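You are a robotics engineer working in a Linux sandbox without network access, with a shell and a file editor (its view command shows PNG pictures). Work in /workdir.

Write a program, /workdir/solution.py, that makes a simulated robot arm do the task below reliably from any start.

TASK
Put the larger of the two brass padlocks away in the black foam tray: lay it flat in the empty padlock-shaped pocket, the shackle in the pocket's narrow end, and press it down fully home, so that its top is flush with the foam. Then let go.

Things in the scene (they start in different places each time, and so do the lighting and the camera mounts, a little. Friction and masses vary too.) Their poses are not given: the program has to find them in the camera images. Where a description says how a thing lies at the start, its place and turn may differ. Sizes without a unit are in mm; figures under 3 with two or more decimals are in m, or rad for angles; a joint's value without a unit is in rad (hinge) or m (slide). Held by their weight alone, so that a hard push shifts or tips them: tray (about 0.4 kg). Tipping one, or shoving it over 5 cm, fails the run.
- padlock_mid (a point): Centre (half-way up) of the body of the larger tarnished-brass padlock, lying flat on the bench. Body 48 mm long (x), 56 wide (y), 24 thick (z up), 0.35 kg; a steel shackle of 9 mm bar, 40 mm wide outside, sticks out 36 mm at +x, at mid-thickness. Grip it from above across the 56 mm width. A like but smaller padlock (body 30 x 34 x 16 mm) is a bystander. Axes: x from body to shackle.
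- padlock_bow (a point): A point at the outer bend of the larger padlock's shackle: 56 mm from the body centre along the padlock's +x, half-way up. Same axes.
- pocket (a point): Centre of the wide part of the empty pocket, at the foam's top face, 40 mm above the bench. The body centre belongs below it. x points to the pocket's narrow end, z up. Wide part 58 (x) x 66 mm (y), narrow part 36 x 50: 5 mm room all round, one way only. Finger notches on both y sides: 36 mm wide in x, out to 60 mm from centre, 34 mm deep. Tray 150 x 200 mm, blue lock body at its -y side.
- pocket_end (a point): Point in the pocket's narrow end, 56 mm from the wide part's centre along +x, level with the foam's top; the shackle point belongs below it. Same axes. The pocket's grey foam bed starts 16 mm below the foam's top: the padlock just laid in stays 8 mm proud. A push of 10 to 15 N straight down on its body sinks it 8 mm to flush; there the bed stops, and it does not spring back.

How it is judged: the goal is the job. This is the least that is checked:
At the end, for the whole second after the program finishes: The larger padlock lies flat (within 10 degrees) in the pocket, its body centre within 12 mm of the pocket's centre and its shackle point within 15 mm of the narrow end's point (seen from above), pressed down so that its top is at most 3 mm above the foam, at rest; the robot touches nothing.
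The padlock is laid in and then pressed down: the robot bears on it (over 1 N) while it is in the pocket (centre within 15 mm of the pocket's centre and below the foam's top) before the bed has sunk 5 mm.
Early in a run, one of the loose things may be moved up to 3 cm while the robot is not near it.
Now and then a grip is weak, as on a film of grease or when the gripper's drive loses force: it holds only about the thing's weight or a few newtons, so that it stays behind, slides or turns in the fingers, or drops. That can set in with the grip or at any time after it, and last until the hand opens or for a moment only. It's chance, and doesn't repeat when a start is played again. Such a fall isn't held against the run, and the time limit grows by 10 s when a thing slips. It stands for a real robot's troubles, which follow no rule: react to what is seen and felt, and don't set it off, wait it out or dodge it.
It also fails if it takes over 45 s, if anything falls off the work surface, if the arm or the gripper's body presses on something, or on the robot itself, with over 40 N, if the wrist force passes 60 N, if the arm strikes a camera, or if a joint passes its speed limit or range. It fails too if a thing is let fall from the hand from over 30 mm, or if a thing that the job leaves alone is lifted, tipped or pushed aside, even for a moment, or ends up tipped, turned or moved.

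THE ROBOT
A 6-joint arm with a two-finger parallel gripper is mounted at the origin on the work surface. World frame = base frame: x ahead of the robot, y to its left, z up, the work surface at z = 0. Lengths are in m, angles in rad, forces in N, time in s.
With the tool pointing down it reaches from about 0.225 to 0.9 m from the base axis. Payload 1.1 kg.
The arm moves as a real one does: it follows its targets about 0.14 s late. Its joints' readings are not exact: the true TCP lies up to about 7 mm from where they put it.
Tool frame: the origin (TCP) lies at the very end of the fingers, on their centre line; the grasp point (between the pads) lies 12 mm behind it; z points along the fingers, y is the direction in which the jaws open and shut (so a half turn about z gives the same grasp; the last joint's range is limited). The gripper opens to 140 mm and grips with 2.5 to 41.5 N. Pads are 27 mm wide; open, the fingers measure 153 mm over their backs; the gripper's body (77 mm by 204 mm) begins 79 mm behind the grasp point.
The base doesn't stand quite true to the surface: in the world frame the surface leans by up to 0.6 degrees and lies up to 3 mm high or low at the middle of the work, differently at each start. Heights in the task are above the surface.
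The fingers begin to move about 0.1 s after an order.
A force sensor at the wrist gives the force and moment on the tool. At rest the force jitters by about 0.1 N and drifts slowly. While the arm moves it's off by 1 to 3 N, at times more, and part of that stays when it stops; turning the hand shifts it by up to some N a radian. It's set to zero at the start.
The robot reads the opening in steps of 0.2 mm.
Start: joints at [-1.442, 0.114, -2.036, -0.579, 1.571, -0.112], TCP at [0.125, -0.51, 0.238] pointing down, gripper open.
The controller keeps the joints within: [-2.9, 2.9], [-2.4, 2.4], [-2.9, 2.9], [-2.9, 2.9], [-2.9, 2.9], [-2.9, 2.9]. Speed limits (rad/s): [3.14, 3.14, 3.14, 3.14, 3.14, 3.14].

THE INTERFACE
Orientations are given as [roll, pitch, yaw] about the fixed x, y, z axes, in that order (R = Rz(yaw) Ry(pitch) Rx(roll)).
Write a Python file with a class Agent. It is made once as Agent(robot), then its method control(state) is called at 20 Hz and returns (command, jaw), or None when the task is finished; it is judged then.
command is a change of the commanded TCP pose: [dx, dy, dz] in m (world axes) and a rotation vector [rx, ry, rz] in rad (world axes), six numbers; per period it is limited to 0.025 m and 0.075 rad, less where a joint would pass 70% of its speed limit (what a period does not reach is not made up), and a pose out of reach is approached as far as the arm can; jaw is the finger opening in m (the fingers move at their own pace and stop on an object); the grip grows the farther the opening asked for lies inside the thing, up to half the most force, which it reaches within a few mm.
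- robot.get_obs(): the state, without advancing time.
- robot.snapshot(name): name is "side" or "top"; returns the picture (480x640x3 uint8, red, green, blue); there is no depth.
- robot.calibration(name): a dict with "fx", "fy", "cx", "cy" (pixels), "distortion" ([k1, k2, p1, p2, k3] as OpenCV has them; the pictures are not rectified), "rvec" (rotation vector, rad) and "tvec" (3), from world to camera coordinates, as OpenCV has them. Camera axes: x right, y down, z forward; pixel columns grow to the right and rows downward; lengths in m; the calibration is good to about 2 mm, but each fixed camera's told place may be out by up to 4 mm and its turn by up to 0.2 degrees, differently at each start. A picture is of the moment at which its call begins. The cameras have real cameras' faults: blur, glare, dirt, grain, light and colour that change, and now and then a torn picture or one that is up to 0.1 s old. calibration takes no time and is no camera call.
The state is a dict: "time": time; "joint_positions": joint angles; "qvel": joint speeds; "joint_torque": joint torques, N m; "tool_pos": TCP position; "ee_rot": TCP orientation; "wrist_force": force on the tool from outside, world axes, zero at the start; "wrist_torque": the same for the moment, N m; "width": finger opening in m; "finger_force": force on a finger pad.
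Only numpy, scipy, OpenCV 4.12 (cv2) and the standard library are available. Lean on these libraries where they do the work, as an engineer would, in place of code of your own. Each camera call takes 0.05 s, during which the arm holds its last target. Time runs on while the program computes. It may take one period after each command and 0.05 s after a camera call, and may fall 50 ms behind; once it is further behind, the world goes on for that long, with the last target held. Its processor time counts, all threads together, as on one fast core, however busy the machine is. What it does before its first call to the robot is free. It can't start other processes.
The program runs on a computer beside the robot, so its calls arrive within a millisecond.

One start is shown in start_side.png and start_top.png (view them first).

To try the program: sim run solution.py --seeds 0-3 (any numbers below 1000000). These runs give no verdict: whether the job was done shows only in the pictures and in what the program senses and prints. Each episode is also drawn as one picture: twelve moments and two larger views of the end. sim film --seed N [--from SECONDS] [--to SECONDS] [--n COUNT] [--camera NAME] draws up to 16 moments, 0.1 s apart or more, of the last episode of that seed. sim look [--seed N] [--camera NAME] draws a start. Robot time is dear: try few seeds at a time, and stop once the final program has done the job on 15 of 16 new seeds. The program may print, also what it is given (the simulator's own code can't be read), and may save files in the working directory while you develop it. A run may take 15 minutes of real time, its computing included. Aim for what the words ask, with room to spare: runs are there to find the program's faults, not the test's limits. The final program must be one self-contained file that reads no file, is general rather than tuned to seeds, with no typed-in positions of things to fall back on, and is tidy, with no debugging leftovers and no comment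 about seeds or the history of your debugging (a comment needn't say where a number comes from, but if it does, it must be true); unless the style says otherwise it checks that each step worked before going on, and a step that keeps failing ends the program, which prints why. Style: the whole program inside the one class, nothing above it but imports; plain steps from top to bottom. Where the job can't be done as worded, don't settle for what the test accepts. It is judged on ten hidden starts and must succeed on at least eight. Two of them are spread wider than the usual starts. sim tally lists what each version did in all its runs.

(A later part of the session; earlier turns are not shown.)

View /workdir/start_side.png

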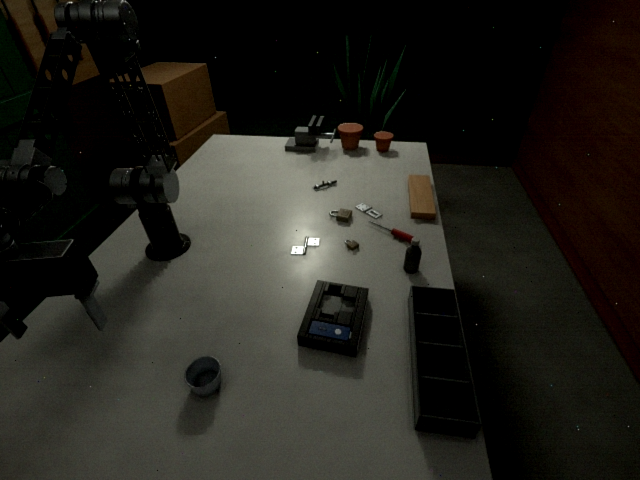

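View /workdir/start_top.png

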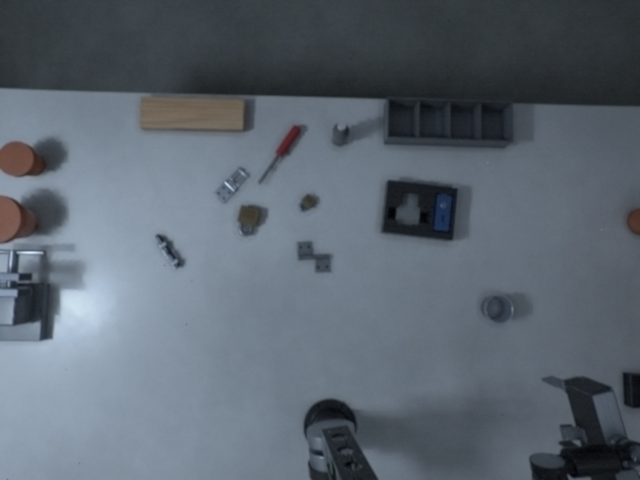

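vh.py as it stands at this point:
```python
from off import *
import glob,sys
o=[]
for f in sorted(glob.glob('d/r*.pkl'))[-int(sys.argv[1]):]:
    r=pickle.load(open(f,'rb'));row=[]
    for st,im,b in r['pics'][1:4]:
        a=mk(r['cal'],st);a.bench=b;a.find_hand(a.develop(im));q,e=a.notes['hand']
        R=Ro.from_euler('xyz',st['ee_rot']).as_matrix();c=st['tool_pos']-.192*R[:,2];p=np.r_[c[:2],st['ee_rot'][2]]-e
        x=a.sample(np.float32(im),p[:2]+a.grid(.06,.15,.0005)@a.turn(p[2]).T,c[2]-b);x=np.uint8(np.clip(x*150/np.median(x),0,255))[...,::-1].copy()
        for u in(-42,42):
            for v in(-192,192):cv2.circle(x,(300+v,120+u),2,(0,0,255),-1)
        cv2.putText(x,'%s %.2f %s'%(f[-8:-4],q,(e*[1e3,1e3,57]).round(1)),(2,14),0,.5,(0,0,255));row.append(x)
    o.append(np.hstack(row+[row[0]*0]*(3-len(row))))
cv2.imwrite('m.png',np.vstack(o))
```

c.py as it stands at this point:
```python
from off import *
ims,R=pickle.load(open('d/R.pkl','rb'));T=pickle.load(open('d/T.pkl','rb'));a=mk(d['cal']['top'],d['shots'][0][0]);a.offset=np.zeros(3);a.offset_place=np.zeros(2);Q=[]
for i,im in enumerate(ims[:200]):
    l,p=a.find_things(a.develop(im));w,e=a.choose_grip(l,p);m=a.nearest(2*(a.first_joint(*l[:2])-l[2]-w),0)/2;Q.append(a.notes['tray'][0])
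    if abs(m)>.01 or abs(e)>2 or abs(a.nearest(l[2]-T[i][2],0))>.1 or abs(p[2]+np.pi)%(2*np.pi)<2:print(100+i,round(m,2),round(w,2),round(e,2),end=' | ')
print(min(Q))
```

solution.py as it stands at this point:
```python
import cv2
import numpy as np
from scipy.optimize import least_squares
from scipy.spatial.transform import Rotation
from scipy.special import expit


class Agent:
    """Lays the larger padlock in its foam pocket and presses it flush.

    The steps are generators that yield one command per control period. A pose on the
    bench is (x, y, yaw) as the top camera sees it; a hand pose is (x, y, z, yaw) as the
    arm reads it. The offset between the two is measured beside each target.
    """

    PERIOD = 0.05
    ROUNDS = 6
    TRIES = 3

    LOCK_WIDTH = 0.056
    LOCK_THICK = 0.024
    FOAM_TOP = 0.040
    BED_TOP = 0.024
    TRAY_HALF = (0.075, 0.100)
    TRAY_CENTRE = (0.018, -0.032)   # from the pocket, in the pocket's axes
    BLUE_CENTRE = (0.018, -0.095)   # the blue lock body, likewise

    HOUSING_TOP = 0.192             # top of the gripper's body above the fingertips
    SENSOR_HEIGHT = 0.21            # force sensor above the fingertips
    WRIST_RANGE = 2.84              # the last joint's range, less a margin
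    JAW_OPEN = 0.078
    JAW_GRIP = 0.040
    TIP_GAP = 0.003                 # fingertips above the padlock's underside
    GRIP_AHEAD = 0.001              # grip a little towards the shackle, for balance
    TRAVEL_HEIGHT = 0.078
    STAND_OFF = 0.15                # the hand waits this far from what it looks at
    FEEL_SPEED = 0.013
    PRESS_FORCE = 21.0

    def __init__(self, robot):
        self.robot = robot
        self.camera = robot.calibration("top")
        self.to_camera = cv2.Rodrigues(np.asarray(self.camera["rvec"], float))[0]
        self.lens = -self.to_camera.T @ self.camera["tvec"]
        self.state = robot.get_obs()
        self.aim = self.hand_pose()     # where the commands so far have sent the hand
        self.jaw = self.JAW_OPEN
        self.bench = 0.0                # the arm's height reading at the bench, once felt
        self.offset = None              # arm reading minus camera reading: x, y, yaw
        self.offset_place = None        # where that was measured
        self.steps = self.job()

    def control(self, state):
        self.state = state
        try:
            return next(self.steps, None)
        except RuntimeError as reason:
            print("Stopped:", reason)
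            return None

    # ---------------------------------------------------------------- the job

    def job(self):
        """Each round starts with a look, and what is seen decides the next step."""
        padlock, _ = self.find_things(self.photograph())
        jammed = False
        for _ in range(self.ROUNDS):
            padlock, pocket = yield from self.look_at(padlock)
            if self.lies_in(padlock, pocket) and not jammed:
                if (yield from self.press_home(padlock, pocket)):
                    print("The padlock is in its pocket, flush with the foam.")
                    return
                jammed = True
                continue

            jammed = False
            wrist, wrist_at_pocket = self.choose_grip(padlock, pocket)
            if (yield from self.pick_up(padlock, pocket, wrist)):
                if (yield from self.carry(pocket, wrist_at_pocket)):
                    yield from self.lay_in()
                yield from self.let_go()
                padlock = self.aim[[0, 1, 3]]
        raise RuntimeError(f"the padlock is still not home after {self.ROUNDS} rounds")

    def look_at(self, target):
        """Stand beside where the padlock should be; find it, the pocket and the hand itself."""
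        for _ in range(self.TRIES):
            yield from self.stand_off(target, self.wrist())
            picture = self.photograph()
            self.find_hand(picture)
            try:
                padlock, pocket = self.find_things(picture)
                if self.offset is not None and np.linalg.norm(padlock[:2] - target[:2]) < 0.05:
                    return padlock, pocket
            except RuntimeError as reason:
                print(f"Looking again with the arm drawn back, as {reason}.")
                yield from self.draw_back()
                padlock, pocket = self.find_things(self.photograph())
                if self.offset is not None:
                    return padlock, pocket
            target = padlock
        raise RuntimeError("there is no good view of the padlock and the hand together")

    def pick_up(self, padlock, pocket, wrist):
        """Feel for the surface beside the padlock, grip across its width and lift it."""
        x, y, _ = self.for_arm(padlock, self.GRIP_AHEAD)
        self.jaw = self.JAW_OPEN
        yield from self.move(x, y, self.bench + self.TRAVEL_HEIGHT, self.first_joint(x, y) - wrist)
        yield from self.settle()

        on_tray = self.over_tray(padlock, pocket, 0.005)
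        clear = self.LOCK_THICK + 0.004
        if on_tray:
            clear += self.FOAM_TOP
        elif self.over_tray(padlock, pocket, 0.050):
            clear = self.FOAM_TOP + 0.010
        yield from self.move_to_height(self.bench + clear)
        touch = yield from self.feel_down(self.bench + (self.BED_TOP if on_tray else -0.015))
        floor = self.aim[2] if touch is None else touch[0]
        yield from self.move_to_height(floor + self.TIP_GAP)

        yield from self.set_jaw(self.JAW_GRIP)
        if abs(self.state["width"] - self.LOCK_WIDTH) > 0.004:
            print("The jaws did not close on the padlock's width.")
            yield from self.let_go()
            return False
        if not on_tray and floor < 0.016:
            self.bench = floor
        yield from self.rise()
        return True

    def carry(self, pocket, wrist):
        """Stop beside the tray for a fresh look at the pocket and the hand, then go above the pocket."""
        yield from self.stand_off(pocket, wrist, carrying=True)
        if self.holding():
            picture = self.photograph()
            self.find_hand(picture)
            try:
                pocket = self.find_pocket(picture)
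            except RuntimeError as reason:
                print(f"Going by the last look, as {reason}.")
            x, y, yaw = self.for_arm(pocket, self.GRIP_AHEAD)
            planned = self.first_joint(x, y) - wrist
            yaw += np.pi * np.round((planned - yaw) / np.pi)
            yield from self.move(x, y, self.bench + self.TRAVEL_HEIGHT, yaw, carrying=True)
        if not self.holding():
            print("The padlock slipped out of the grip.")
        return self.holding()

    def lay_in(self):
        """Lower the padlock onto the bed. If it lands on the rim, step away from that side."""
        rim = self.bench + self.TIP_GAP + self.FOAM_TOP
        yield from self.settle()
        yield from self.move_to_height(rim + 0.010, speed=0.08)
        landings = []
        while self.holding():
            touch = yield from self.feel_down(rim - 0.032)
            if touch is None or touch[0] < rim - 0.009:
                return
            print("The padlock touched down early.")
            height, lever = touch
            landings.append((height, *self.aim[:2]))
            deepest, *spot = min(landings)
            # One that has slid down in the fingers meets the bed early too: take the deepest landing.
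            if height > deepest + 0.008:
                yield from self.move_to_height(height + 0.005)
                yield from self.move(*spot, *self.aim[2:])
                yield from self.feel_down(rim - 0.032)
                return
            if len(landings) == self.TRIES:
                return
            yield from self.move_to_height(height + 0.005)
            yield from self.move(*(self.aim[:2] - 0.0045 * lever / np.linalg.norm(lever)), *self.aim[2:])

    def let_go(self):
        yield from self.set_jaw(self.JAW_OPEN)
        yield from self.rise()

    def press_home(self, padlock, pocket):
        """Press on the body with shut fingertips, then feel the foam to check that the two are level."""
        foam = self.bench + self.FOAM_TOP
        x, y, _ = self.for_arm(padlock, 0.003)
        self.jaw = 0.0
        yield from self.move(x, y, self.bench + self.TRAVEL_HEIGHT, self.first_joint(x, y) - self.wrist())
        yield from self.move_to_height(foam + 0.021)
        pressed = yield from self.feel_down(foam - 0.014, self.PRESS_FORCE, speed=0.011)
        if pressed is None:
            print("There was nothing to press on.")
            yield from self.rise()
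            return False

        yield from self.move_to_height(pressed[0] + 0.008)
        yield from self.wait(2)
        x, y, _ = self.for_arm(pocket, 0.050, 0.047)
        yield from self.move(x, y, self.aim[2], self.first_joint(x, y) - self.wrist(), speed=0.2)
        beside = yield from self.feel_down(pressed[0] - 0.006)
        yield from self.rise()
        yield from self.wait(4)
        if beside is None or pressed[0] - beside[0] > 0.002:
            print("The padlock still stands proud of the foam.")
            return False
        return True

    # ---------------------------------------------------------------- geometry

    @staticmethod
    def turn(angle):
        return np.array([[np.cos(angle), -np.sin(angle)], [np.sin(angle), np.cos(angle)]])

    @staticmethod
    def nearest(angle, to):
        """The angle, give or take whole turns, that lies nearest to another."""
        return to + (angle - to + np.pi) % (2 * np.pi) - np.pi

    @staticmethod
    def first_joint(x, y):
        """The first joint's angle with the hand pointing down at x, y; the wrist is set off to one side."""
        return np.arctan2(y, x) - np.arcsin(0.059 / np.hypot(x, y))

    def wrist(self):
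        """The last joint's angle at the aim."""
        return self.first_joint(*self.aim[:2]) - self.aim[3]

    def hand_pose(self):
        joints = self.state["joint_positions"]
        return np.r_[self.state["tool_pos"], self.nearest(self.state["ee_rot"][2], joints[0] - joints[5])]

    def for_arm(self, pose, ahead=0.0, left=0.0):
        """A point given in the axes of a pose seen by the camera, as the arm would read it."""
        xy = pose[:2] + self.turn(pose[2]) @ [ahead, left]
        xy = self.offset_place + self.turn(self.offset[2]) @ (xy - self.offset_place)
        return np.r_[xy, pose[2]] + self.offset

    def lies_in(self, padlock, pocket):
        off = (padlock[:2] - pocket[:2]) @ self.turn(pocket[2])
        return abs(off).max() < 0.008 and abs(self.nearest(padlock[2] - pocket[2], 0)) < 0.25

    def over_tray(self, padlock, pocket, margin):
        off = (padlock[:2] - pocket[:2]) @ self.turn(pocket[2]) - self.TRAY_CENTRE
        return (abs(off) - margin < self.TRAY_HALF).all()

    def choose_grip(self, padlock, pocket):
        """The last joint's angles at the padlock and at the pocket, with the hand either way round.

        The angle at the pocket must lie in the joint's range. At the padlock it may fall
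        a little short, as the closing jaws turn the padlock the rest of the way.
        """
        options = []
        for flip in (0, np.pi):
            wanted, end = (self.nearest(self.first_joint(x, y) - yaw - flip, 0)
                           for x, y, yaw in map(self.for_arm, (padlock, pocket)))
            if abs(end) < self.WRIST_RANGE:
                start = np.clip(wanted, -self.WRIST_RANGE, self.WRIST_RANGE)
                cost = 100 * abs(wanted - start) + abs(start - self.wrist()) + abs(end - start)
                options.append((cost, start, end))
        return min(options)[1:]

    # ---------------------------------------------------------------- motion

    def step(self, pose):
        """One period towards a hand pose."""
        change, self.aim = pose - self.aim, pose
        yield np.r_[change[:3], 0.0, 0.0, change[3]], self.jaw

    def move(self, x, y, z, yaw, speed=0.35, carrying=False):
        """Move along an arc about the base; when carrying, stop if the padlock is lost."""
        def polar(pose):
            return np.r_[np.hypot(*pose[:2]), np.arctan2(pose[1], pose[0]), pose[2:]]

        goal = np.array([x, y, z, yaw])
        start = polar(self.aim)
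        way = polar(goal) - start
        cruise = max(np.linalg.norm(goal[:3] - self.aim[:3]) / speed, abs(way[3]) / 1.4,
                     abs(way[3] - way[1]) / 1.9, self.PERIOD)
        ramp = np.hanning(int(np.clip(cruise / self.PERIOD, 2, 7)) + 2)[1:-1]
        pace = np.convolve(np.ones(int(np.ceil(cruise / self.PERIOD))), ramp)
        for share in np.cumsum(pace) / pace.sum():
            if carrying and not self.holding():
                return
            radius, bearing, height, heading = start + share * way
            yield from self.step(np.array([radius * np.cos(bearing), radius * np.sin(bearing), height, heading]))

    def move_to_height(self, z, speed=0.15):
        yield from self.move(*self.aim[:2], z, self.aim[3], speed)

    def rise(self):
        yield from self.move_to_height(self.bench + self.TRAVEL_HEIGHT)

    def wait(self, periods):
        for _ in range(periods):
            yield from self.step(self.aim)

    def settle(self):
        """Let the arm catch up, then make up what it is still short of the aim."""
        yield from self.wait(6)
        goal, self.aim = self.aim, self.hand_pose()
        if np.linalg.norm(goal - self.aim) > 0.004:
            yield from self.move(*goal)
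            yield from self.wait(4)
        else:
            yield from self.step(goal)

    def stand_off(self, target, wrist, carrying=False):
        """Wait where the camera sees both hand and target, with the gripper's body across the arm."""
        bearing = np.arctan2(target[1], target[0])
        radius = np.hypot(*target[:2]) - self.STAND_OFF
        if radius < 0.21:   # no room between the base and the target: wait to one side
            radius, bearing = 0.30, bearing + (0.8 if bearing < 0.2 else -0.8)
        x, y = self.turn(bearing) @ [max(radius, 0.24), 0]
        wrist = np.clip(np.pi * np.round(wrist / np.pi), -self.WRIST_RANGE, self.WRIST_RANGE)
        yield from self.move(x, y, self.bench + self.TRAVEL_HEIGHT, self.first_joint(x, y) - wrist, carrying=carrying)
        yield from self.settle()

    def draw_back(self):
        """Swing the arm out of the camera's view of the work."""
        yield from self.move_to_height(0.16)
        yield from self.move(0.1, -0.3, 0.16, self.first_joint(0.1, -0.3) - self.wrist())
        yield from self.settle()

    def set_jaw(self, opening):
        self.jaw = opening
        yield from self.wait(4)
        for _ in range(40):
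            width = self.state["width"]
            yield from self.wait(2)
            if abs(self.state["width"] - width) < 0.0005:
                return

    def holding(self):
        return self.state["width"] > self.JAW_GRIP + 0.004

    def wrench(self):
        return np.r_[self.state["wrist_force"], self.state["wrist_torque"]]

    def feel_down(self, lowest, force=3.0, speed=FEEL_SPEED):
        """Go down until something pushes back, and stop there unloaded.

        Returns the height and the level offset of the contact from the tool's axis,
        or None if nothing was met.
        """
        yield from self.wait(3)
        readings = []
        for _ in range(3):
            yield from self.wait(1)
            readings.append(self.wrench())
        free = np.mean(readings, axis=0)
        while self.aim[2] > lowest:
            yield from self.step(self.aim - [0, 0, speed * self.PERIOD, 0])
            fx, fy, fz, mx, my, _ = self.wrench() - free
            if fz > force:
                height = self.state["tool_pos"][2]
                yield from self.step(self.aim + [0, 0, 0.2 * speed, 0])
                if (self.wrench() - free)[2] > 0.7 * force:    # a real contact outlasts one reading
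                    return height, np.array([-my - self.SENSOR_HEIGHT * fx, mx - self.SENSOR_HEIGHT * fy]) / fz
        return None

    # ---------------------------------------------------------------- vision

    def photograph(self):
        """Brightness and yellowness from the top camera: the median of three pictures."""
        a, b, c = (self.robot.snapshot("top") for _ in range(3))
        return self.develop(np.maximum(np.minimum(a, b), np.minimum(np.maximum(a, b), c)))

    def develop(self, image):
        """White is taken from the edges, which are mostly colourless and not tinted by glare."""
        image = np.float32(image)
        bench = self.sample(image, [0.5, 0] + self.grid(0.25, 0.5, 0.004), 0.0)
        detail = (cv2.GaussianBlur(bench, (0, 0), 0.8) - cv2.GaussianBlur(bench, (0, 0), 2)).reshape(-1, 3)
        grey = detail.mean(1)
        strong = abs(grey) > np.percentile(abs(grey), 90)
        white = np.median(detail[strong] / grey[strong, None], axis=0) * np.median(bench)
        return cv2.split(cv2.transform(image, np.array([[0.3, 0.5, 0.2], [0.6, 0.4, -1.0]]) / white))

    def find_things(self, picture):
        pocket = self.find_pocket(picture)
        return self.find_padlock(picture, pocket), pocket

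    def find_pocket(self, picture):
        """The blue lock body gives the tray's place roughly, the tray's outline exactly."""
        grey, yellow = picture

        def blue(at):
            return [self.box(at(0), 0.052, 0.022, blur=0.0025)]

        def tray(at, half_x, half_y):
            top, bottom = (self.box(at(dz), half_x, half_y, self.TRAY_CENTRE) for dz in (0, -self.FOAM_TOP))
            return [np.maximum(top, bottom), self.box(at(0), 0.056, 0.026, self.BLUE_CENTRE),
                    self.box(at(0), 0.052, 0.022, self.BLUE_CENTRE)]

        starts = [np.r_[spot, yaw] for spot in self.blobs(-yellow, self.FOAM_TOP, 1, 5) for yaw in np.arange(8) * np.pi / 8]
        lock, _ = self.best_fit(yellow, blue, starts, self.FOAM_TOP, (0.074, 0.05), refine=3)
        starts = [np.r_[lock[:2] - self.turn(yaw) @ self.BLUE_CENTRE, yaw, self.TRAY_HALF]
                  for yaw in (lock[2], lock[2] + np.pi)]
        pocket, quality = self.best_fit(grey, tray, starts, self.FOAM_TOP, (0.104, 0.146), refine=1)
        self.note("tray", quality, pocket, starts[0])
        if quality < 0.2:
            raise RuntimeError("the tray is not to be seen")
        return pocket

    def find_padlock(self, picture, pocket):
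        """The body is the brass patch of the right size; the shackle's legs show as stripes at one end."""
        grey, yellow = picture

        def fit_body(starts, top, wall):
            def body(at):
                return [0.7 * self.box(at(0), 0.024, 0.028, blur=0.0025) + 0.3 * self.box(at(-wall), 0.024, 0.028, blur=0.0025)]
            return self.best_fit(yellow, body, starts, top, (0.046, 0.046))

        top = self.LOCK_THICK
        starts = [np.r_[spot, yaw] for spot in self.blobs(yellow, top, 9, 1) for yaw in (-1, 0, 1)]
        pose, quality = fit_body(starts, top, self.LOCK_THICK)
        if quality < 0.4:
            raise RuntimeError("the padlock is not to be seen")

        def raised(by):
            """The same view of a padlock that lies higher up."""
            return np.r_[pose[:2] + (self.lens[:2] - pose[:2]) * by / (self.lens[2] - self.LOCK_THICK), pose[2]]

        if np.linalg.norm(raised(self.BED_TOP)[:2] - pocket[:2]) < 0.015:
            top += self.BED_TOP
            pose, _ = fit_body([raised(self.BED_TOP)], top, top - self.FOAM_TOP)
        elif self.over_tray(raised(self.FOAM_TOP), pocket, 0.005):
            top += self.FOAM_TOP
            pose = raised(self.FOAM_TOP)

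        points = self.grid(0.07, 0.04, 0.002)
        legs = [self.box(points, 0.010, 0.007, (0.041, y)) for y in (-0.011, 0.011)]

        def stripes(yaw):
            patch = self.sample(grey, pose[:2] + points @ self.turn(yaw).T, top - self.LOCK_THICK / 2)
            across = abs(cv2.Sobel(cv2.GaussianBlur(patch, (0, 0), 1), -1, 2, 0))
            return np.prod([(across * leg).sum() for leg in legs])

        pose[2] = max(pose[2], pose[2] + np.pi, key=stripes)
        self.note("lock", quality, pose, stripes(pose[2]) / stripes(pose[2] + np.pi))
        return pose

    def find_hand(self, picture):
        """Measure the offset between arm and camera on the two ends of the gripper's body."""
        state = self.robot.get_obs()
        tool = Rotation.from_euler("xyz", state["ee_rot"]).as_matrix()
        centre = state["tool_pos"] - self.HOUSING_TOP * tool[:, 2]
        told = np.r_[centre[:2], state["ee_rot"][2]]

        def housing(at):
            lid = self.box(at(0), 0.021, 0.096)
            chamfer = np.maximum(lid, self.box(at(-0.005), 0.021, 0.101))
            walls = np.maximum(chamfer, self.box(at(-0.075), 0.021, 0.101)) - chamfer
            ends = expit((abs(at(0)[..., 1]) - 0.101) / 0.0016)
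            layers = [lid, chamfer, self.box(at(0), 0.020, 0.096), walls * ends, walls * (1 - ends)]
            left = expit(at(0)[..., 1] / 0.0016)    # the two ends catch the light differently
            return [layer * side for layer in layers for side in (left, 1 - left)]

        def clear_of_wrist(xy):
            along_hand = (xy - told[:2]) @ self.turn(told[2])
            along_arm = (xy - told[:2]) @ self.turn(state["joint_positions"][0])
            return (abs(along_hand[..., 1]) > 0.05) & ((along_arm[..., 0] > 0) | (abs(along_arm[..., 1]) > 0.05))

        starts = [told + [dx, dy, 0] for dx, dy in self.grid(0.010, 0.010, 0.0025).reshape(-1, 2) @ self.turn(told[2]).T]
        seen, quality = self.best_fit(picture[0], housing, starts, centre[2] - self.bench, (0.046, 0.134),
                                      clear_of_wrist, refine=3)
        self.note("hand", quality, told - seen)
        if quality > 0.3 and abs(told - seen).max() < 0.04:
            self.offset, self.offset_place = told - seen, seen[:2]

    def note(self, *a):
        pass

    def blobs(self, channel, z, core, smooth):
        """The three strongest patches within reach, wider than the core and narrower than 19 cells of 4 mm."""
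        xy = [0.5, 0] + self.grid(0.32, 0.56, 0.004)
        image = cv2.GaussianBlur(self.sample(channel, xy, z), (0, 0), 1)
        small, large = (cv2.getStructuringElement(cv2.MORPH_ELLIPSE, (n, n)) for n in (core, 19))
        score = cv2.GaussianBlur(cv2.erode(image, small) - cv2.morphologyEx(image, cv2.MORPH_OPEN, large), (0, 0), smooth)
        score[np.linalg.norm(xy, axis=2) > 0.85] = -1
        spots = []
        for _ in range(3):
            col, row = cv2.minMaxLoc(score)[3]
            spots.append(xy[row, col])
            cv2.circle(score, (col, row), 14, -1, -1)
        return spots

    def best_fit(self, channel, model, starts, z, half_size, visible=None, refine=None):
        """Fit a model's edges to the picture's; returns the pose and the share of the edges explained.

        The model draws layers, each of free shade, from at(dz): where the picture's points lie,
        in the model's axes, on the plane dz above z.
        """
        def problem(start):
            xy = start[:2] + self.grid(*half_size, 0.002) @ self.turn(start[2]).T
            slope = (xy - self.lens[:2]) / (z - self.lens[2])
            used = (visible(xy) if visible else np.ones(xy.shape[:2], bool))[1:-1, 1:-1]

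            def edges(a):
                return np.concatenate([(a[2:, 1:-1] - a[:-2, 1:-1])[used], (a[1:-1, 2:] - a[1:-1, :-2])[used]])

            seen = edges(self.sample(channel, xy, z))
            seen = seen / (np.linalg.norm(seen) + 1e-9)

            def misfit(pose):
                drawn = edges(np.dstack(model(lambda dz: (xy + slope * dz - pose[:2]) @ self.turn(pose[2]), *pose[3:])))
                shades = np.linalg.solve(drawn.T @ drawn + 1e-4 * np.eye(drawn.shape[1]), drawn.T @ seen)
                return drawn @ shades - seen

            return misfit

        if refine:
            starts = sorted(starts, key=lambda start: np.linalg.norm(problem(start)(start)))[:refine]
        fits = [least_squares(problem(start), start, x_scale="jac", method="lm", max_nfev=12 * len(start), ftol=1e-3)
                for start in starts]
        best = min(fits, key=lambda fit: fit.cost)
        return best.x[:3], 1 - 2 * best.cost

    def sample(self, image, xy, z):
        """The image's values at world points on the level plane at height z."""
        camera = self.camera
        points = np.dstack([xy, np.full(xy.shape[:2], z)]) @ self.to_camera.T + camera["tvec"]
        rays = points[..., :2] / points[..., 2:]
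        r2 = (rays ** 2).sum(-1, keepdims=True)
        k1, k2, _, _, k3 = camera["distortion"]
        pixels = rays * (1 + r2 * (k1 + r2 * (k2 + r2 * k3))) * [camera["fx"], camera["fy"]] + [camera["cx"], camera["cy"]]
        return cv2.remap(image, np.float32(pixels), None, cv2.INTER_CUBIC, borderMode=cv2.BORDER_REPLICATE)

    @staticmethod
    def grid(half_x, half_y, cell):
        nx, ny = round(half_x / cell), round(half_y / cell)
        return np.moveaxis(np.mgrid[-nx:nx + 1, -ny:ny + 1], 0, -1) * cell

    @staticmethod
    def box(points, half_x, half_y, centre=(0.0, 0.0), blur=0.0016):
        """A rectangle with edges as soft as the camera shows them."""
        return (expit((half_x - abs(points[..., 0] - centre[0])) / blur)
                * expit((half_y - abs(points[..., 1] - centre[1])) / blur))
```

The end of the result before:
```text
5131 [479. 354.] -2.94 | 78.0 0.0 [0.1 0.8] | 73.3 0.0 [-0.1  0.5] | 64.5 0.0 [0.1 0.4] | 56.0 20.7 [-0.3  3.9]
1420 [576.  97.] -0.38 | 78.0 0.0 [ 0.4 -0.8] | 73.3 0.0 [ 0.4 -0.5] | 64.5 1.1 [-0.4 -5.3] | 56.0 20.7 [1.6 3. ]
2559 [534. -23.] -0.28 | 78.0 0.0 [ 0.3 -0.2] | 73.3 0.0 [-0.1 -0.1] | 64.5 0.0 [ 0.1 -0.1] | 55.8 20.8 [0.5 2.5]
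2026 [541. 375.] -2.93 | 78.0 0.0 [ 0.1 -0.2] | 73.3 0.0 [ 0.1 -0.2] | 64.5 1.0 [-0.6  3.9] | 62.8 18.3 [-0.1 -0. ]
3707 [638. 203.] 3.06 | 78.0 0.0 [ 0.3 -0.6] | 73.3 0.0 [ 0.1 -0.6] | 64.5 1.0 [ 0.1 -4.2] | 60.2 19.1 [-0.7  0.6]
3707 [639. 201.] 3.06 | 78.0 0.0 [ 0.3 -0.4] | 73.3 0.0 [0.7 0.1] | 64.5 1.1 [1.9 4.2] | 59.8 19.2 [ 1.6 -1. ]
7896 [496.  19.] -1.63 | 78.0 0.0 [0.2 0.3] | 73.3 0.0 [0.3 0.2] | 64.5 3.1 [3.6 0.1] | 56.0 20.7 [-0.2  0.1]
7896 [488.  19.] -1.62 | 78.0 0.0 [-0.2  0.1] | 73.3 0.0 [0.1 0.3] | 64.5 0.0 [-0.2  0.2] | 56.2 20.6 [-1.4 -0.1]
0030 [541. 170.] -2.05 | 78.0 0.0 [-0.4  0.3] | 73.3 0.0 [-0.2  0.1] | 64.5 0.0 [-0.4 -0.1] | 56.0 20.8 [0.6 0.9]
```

```bash
cd /workdir; python3 - <<'E'
s=open('solution.py').read()
s=s.replace('''        seen, quality = self.best_fit(picture[0], housing,''','''        no_glints = cv2.morphologyEx(picture[0], cv2.MORPH_OPEN, cv2.getStructuringElement(cv2.MORPH_ELLIPSE, (5, 5)))
        seen, quality = self.best_fit(no_glints, housing,''')
a=s.index("        on_tray = self.over_tray");b=s.index("    def carry")
s=s[:a]+'''        clear = self.LOCK_THICK + 0.004
        lowest = self.TIP_GAP if self.bench_felt else -0.015
        if self.over_tray(padlock, pocket, 0.005):
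            clear, lowest = clear + self.FOAM_TOP, self.BED_TOP + self.TIP_GAP
        elif self.over_tray(padlock, pocket, 0.050):
            clear = self.FOAM_TOP + 0.010
        yield from self.move_to_height(self.bench + clear)
        touch = yield from self.feel_down(self.bench + lowest)
        if touch is not None:
            yield from self.move_to_height(touch[0] + self.TIP_GAP)
        yield from self.set_jaw(self.JAW_GRIP)

        # Wedged askew with the last joint at its limit: turn the padlock back on the bench and grip anew.
        excess = self.state["width"] - self.LOCK_WIDTH
        if 0.001 < excess < 0.012 and abs(wrist) == self.WRIST_RANGE:
            square = self.aim
            yield from self.move(*square[:3], square[3] + np.sign(wrist) * excess / 0.029)
            yield from self.wait(3)
            yield from self.set_jaw(self.JAW_OPEN)
            yield from self.move(*square)
            yield from self.set_jaw(self.JAW_GRIP)

        if abs(self.state["width"] - self.LOCK_WIDTH) > 0.004:
            print("The jaws did not close on the padlock's width.")
            yield from self.let_go()
            return False
        if touch is not None and not self.bench_felt:
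            self.bench, self.bench_felt = touch[0], True
        yield from self.rise()
        return True

'''+s[b:]
s=s.replace("        self.offset = None ","        self.bench_felt = False\n        self.offset = None ")
s=s.replace("touch[0] < rim - 0.009","touch[0] < rim - 0.010")
open('solution.py','w').write(s)
E
python3 vh.py 7
```

View /workdir/m.png

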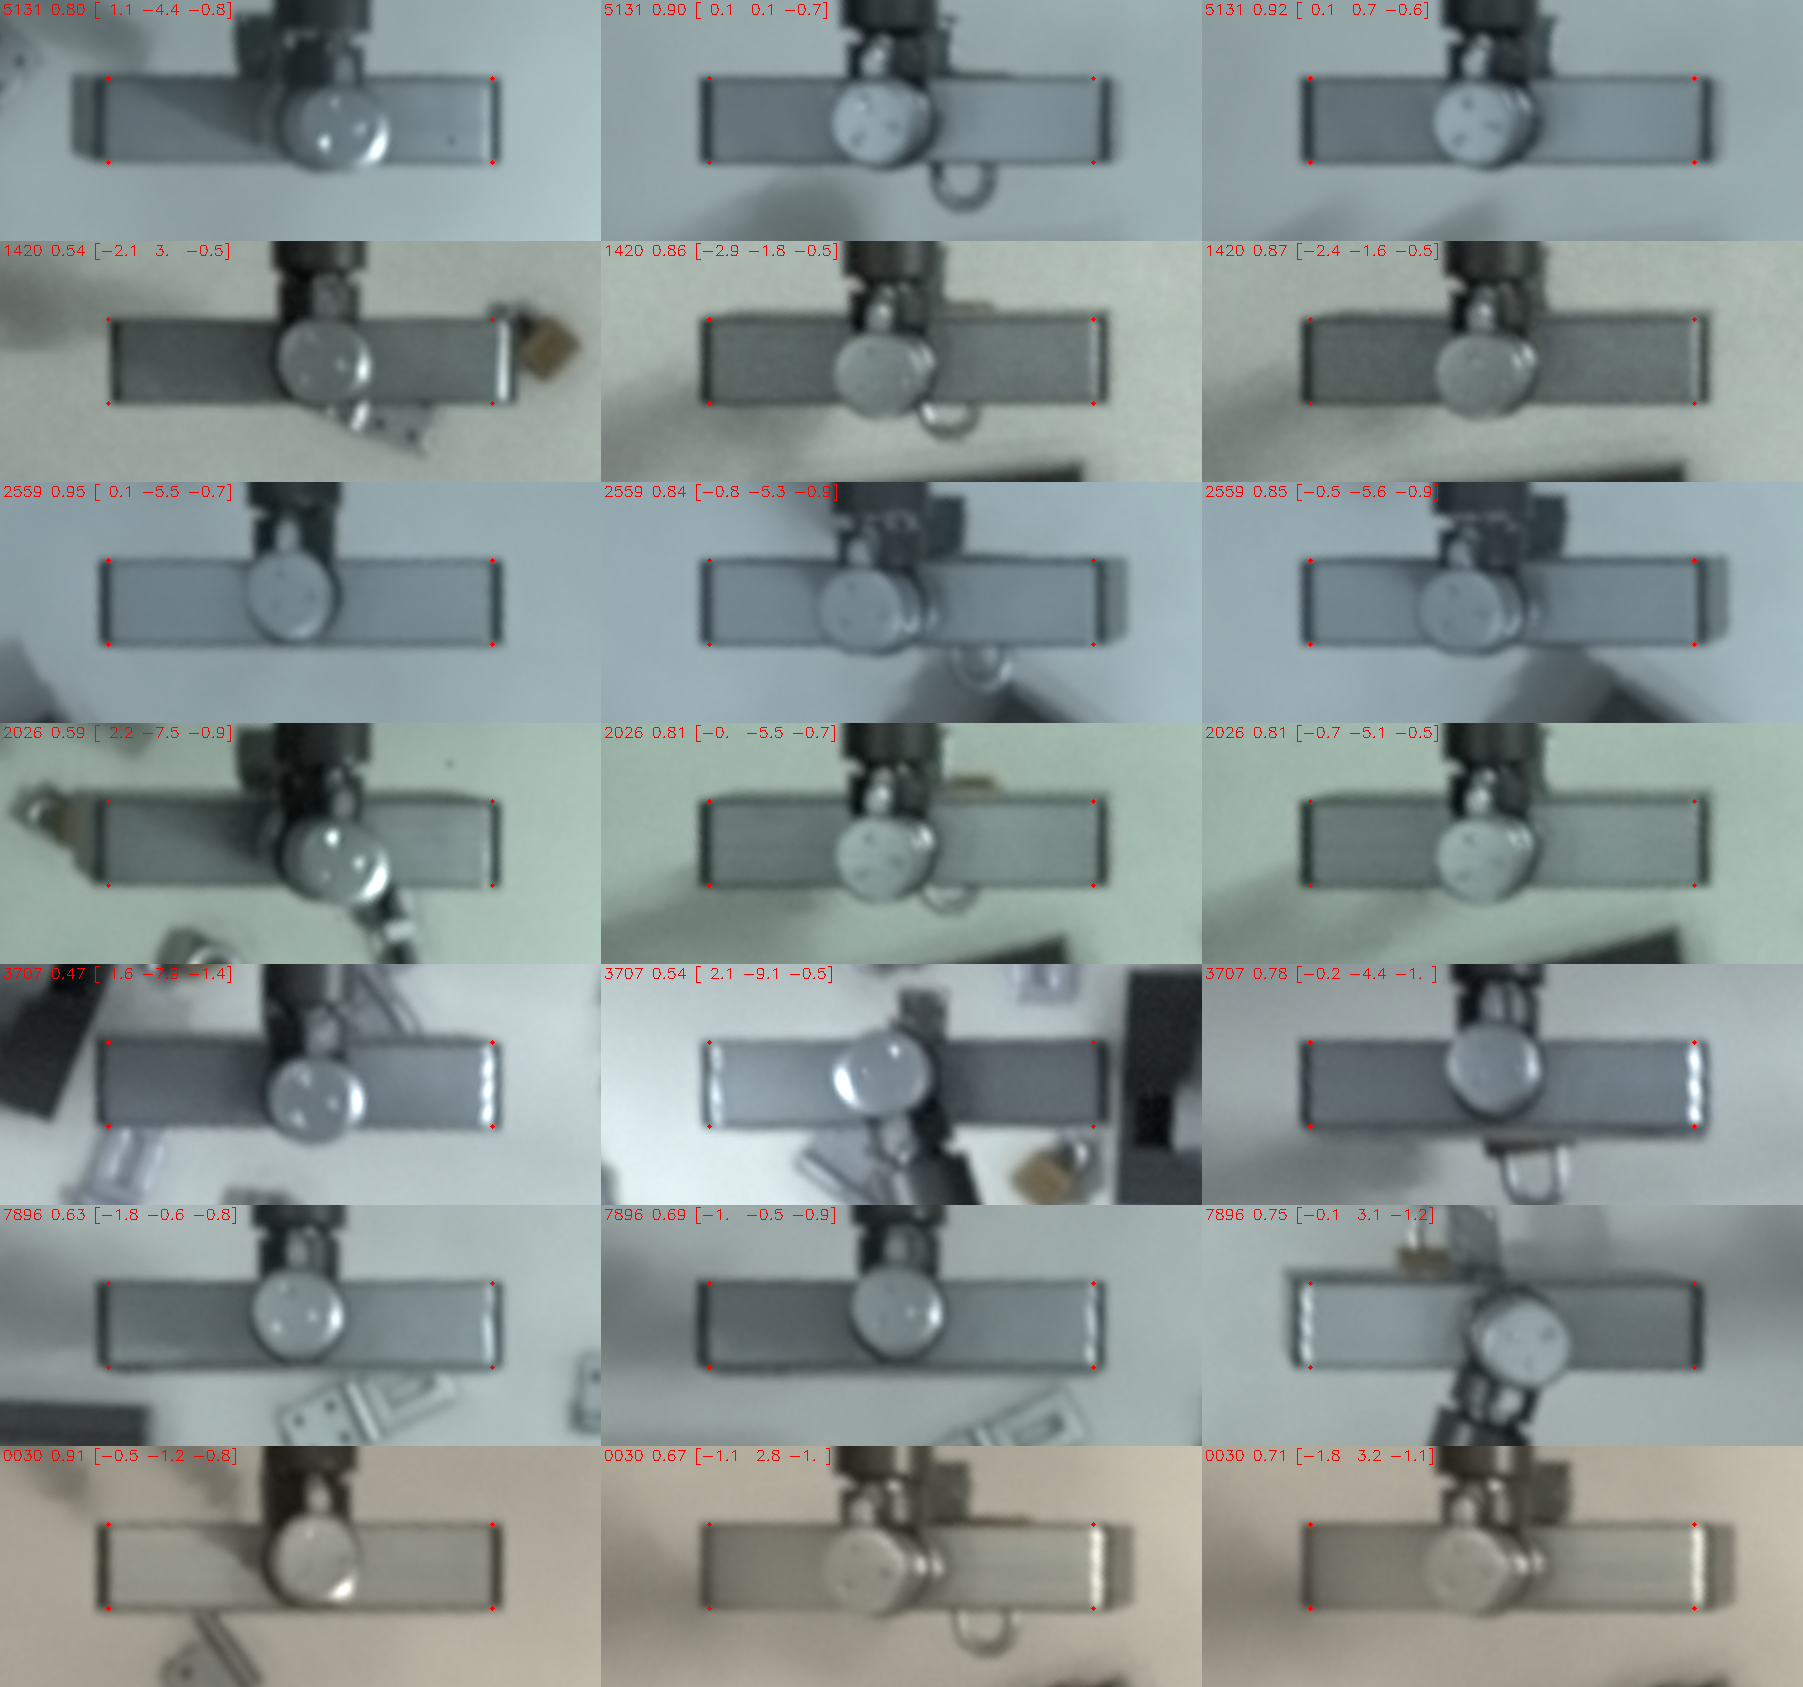

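```bash
cd /workdir; python3 - <<'E'
s=open('solution.py').read()
s=s.replace("import least_squares","import least_squares, nnls")
s=s.replace('''                shades = np.linalg.solve(drawn.T @ drawn + 1e-4 * np.eye(drawn.shape[1]), drawn.T @ seen)
''','''                root = np.linalg.cholesky(drawn.T @ drawn + 1e-4 * np.eye(drawn.shape[1]))
                shades, _ = nnls(root.T, np.linalg.solve(root, drawn.T @ seen), maxiter=1000)
''')
s=s.replace("each of free shade, from at(dz): where the picture's points lie,\n        in the model's axes, on the plane dz above z.","each brighter (+) or darker (-) by a free amount, from at(dz):\n        where the picture's points lie, in the model's axes, on the plane dz above z.")
s=s.replace("return [self.box(at(0), 0.052, 0.022, blur=0.0025)]","return [-self.box(at(0), 0.052, 0.022, blur=0.0025)]")
s=s.replace("return [np.maximum(top, bottom), self.box(","return [-np.maximum(top, bottom), -self.box(")
a=s.index("        def housing(at):");b=s.index("        def clear_of_wrist")
s=s[:a]+'''        def housing(at):
            top = at(0)
            lid = self.box(top, 0.021, 0.096)
            cap = np.maximum(lid, self.box(at(-0.004), 0.021, 0.101))
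            walls = np.maximum(cap, self.box(at(-0.075), 0.021, 0.101)) - cap
            end_walls = walls * expit((abs(top[..., 1]) - 0.101) / 0.0016)
            faces = [cap, end_walls, walls - end_walls]
            dark_edges = [lid - cap, self.box(top, 0.020, 0.096) - lid]
            glint = self.box(top, 0.021, 0.098) - self.box(top, 0.021, 0.094)
            left = expit(top[..., 1] / 0.0016)    # the two ends catch the light differently
            return [layer * side for layer in faces + [-face for face in faces] + dark_edges + [glint]
                    for side in (left, 1 - left)]

'''+s[b:]
s=s.replace('''        no_glints = cv2.morphologyEx(picture[0], cv2.MORPH_OPEN, cv2.getStructuringElement(cv2.MORPH_ELLIPSE, (5, 5)))
''','').replace("best_fit(no_glints,","best_fit(picture[0],")
open('solution.py','w').write(s)
E
time OMP_NUM_THREADS=1 python3 vh.py 7
```

View /workdir/m.png

```text

real	0m8.730s
user	0m8.436s
sys	0m0.276s
```

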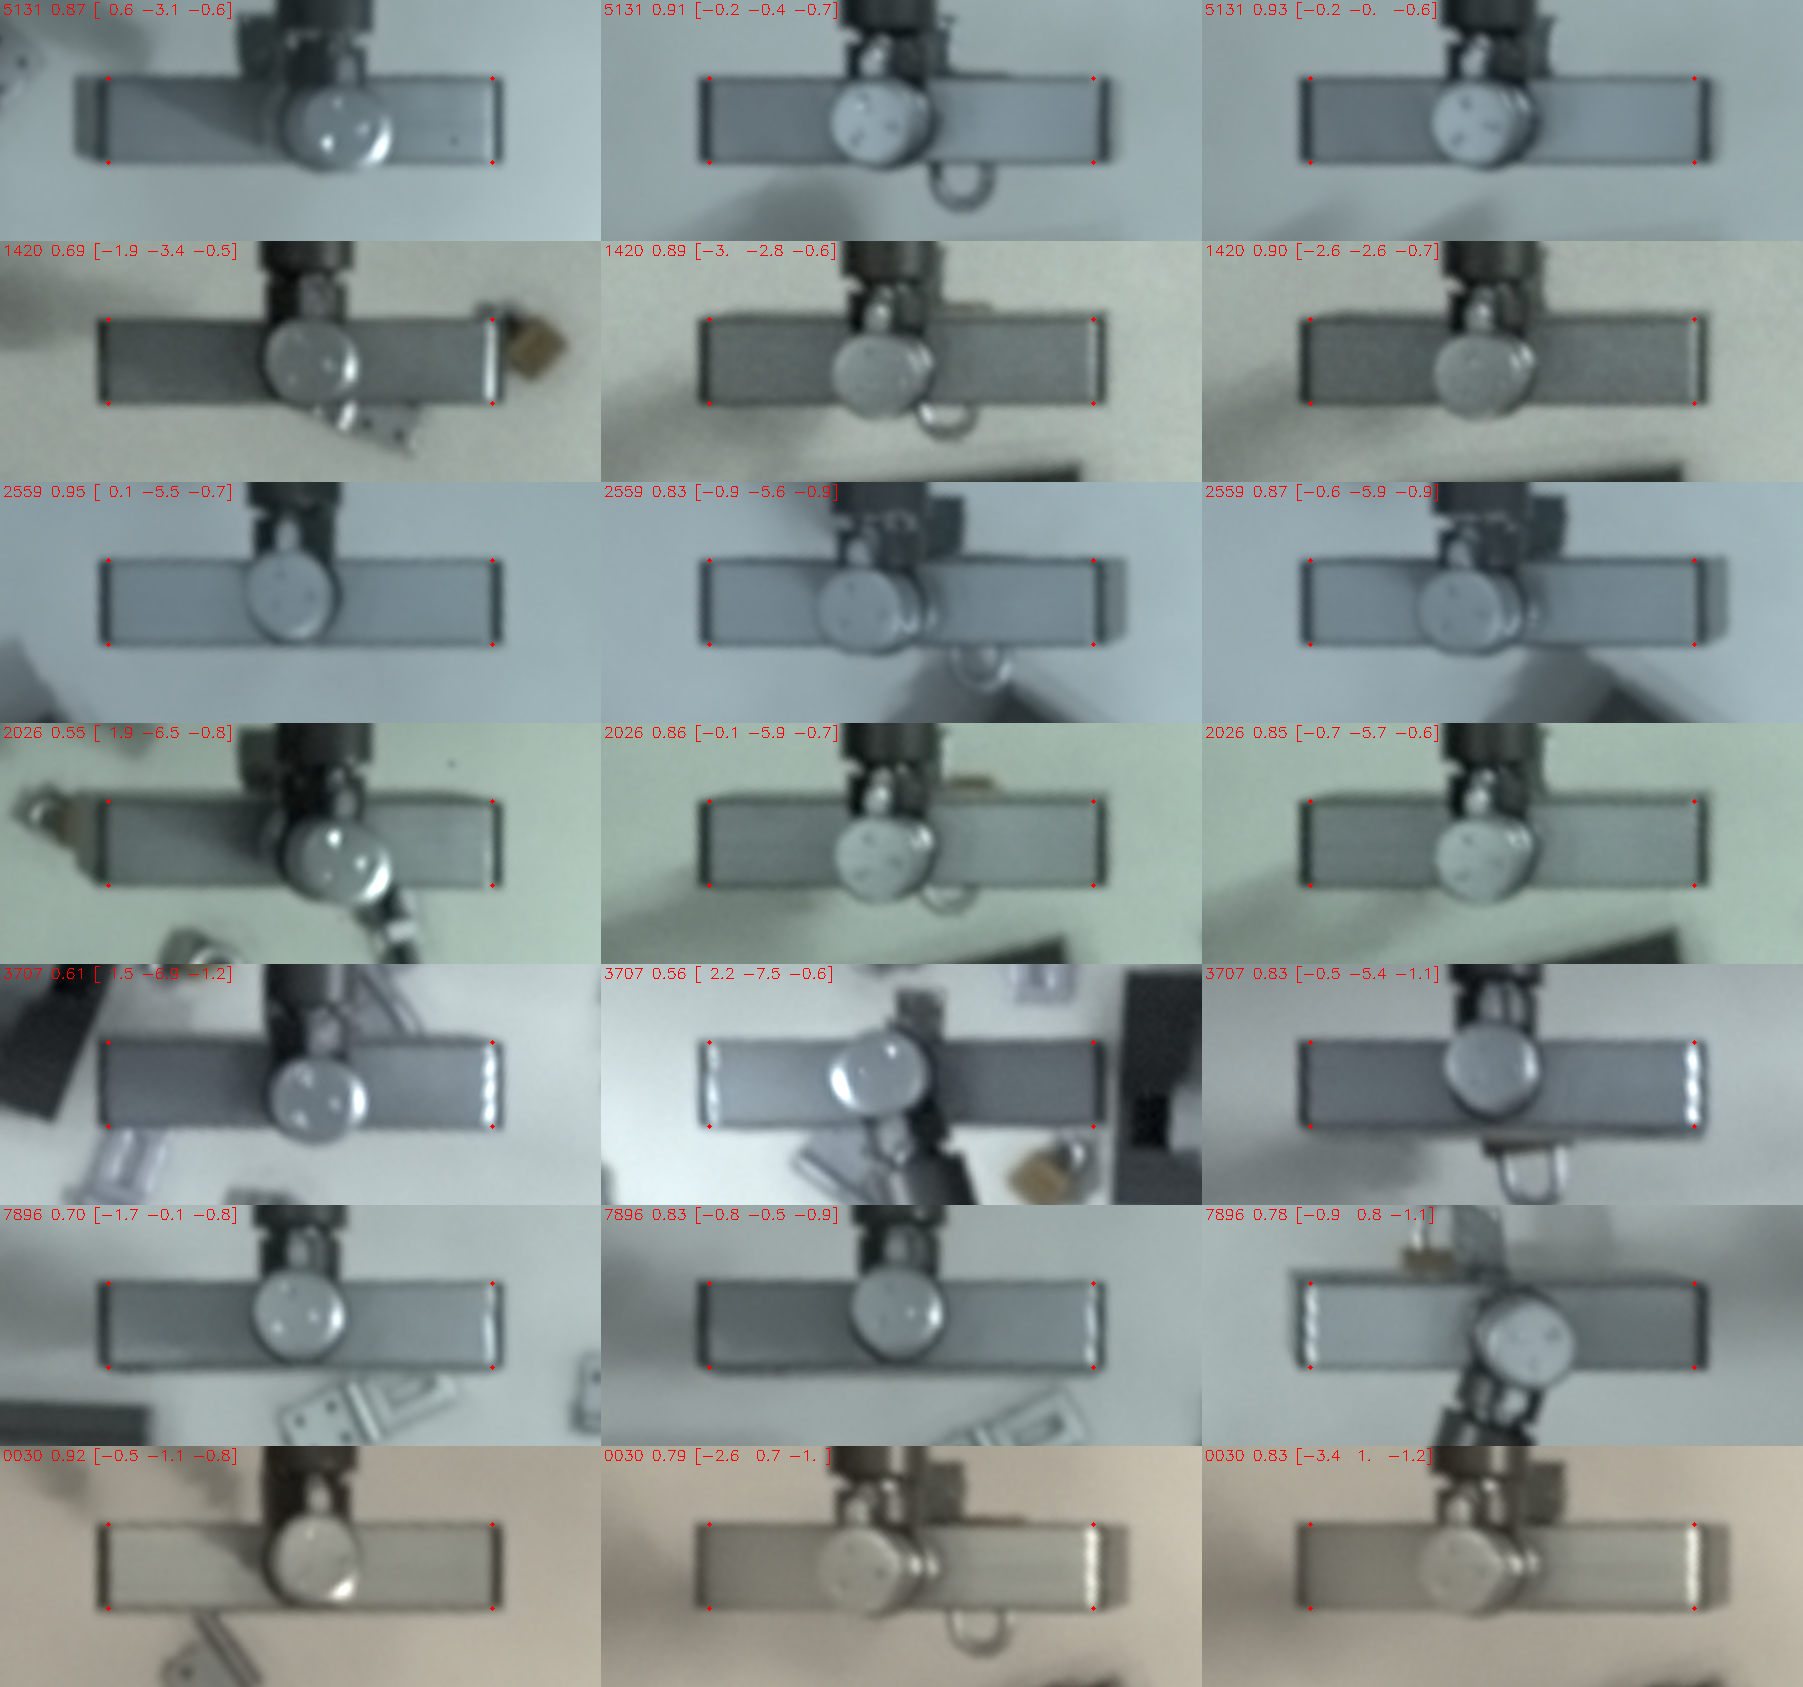

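```bash
cd /workdir; OMP_NUM_THREADS=1 python3 c.py | tail -c 300
cat > fault.txt <<'E'

Dev = Agent
class Agent(Dev):
    fired=False; left=0; phase=None
    def carry(s,pocket,wrist):
        s.pk=pocket; s.t0=s.state['time']; s.phase='carry'
        r=yield from super().carry(pocket,wrist); s.phase=None
        return r
    def lay_in(s):
        if MODE=='aim' and not s.fired:
            s.fired=True; yield from s.move(*(s.aim[:2]+s.turn(s.pk[2])@ARG),*s.aim[2:])
        yield from super().lay_in()
    def control(s,st):
        r=super().control(st)
        if r is None: return r
        if s.phase and not s.fired:
            dist=np.linalg.norm(st['tool_pos'][:2]-s.pk[:2])
            if (MODE=='time' and st['time']-s.t0>ARG) or (MODE=='dist' and dist<ARG):
                s.fired=True; s.left=7; s.say('FORCED DROP',(st['tool_pos']*1e3).round())
        if s.left:
            s.left-=1; return r[0],0.060
        return r
E
t(){ (cat solution.py wrap.txt; echo "MODE,ARG=$2"; cat fault.txt) > f.py; sim run f.py --seeds $1; }
t 3 "'time',1.0"; t 4 "'dist',0.06"; t 172 "'aim',[0.007,-0.006]"; t 5 "'dist',0.02"
```

```text
84 0.09 | 261 0.0 -0.2 2.69 | 262 -0.0 -0.45 2.36 | 265 0.0 1.28 2.52 | 269 0.0 -0.49 2.25 | 271 -0.0 0.37 2.79 | 272 0.0 -0.66 2.62 | 276 -0.0 0.7 2.1 | 277 -0.15 -2.84 -0.01 | 280 0.0 0.36 2.69 | 292 0.0 0.98 2.34 | 295 -0.0 -0.63 2.18 | 297 -0.0 -0.65 2.75 | 298 0.0 0.81 2.2 | 0.4625403831855889
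seed 3: ran (42.48 s, 3.48 s of it while the program computed)
  peaks (forces smoothed over 0.04 s; joint_speed as a share of its limit): {'wrist_N': 23.11, 'joint_speed': 0.46}
  printed:
    0.0 tray 0.60 [ 492.6 -138.1    3.6] 
    0.0 lock 0.75 [389.7 305.7  46.2] 18
    3.4 hand 0.87 [ 1.  -0.5 -0.5]
    3.4 tray 0.61 [ 492.6 -138.2    3.5] 
    3.4 lock 0.75 [389.8 305.6  46.6] 9
    6.9 feel ('24.2', array([-24.,  26.])) w 78.0 f [-1.59 -1.27  9.88  0.12  0.57  0.06]
    7.6 grip w 40.0 f 0.0 q6 -0.26
    The jaws did not close on the padlock's width.
    9.9 hand 0.86 [ 0.4 -1.1 -0.6]
    9.9 tray 0.61 [ 492.6 -138.2    3.5] 
    9.9 lock 0.76 [370.4 306.5  48.2] 7
    15.0 feel ('0.4', array([ 43., -37.])) w 78.0 f [-10.78  -5.08  18.01  -1.34   1.56  -0.37]
    15.5 grip w 56.4 f 20.4 q6 -0.27
    17.4 FORCED DROP [405.  31.  78.]
    The padlock slipped out of the grip.
    20.1 hand 0.87 [-0.2  1.2 -0.8]
    20.1 tray 0.60 [ 492.6 -138.2    3.5] 
    20.1 lock 0.75 [336.8 -85.  -62.5] 259
    25.0 feel None w 78.0 f [-0.01  0.48 -0.03  0.01 -0.   -0.  ]
    25.4 grip w 56.0 f 20.7 q6 0.68
    27.4 hand 0.90 [-0.9 -0.2 -1. ]
    27.4 tray 0.54 [ 492.5 -138.3    3.5] 
    32.1 feel ('29.3', array([ 25., -37.])) w 56.0 f [-1.15  0.75  5.05 -0.06  0.12 -0.03]
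    34.3 hand 0.92 [-1.8 -0.1 -0.9]
    34.3 tray 0.48 [ 492.6 -138.3    3.5] 
    34.3 lock 0.74 [ 491.3 -140.1    2.8] 4186
    34.3 IN POCKET [-1.3 -1.7] -0.7
    38.7 feel ('39.7', array([5., 8.])) w 0.4 f [-4.26e+00  1.27e+00  2.35e+01  3.10e-01  7.50e-01  1.00e-02]
    40.6 feel ('40.8', array([10., -3.])) w 0.4 f [-2.86 -0.04  7.38  0.1   0.42 -0.02]
    The padlock is in its pocket, flush with the foam.
    log 1799219827189669059
seed 3 drawn, picture: /workdir/pics/film_11_3.png
1 run
seed 4: ran (28.92 s, 2.58 s of it while the program computed)
  peaks (forces smoothed over 0.04 s; joint_speed as a share of its limit): {'wrist_N': 23.69, 'joint_speed': 0.31}
  printed:
    0.0 tray 0.58 [ 531.9 -251.9  340.6] 
    0.0 lock 0.77 [612.8  14.8  22.4] 655
    3.0 hand 0.76 [ 1.5 -3.2 -0.9]
    3.0 tray 0.53 [ 532.1 -252.   340.7] 
    3.0 lock 0.77 [612.9  14.4  21.5] 398
    5.9 feel ('30.7', array([-22.,  50.])) w 78.0 f [-3.2  -0.14 15.04  0.66  1.02  0.1 ]
    6.6 grip w 40.0 f 0.0 q6 -0.44
    The jaws did not close on the padlock's width.
    8.8 hand 0.73 [ 0.6 -3.6 -1.1]
    8.8 tray 0.52 [ 532.1 -252.   340.6] 
    8.8 lock 0.77 [607.   30.7  23.5] 188
    13.4 feel ('6.7', array([-12.,  39.])) w 78.0 f [-9.54 -1.36 15.91  0.29  2.32  0.4 ]
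    13.9 grip w 55.8 f 20.7 q6 -0.45
    16.2 hand 0.86 [-0.1 -3.5 -0.9]
    16.2 tray 0.53 [ 531.9 -251.9  340.6] 
    17.5 FORCED DROP [ 490. -238.   85.]
    20.6 hand 0.92 [-0.7 -3.4 -0.7]
    20.6 tray 0.49 [ 532.  -251.9  340.6] 
    20.6 lock 0.73 [ 532.2 -255.5  -19. ] 828
    20.6 IN POCKET [ 1.5 -3.3] 0.5
    25.0 feel ('40.6', array([-5.,  8.])) w 0.4 f [-4.98  2.91 23.26  0.81  1.28 -0.07]
    27.0 feel ('40.6', array([-5., -8.])) w 0.4 f [-3.2   0.82  8.85  0.25  0.68 -0.07]
    The padlock is in its pocket, flush with the foam.
    log 1799219861086092719
seed 4 drawn, picture: /workdir/pics/film_12_4.png
1 run
seed 172: ran (32.43 s, 2.18 s of it while the program computed)
  peaks (forces smoothed over 0.04 s; joint_speed as a share of its limit): {'wrist_N': 24.47, 'joint_speed': 0.44}
  printed:
    0.0 tray 0.53 [460.9 -16.6  -8.4] 
    0.0 lock 0.77 [637.7 209.6 187. ] 970
    3.4 hand 0.63 [ 1.5 -6.9 -1.2]
    3.4 tray 0.45 [463.8  -0.6  -8.7] 
    3.4 lock 0.74 [637.6 209.5 186.4] 881
    9.9 feel ('3.3', array([-5., 35.])) w 78.0 f [-9.18 -3.68 12.59 -0.25  1.92  0.36]
    10.4 grip w 60.6 f 18.9 q6 -2.84
    11.9 grip w 56.4 f 20.4 q6 -2.84
    15.7 hand 0.84 [-0.7 -5.2 -1.1]
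    15.7 tray 0.51 [464.2  -0.8 351.4] 
    19.5 feel ('42.8', array([ 10., -34.])) w 56.4 f [-1.18  0.65  3.96 -0.04  0.18 -0.05]
    The padlock touched down early.
    21.8 feel ('27.2', array([ 11., -16.])) w 56.4 f [-3.26 -0.03  7.29  0.15  0.49 -0.08]
    24.0 hand 0.88 [-0.5 -4.9 -0.9]
    24.0 tray 0.46 [465.   -0.8  -8.6] 
    24.0 lock 0.76 [466.1  -5.7  -5.5] 778
    24.0 IN POCKET [ 1.8 -4.6] 3.1
    28.5 feel ('38.7', array([1., 0.])) w 0.4 f [-6.95  0.97 24.17  0.28  1.53 -0.14]
    30.4 feel ('39.2', array([  7., -13.])) w 0.4 f [-3.17 -0.17  9.51 -0.04  0.69 -0.04]
    The padlock is in its pocket, flush with the foam.
    log 1799219885221656227
seed 172 drawn, picture: /workdir/pics/film_13_172.png
1 run
seed 5: ran (24.13 s, 2.13 s of it while the program computed)
  peaks (forces smoothed over 0.04 s; joint_speed as a share of its limit): {'wrist_N': 23.03, 'joint_speed': 0.4}
  printed:
    0.0 tray 0.55 [ 545.2 -137.3   -9.8] 
    0.0 lock 0.70 [539.1 201.1  52.1] 6
    3.3 hand 0.33 [-0.4 -2.3 -0.5]
    3.3 tray 0.57 [ 545.1 -137.2   -9.9] 
    3.3 lock 0.69 [557.2 187.6  49.8] 17
    8.3 feel ('4.6', array([-31.,  30.])) w 78.0 f [-8.63 -4.58 16.1  -0.34  2.32  0.42]
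    8.8 grip w 56.0 f 20.6 q6 -0.64
    11.2 hand 0.85 [-1.9 -2.7 -0.6]
    11.2 tray 0.49 [ 545.5 -137.3   -9.9] 
    12.5 FORCED DROP [ 525. -138.   83.]
    15.5 hand 0.90 [-1.8 -3.2 -0.7]
    15.5 tray 0.43 [ 545.5 -137.3   -9.9] 
    15.5 lock 0.76 [ 544.4 -139.4  -10.4] 3973
    15.5 IN POCKET [-0.7 -2.2] -0.4
    20.2 feel ('36.6', array([-5.,  5.])) w 0.4 f [-4.37  1.53 23.14  0.47  1.05 -0.  ]
    22.1 feel ('37.4', array([15., -4.])) w 0.4 f [-2.35  0.25  6.1   0.09  0.43 -0.01]
    The padlock is in its pocket, flush with the foam.
    log 1799219908557780519
seed 5 drawn, picture: /workdir/pics/film_14_5.png
1 run
```

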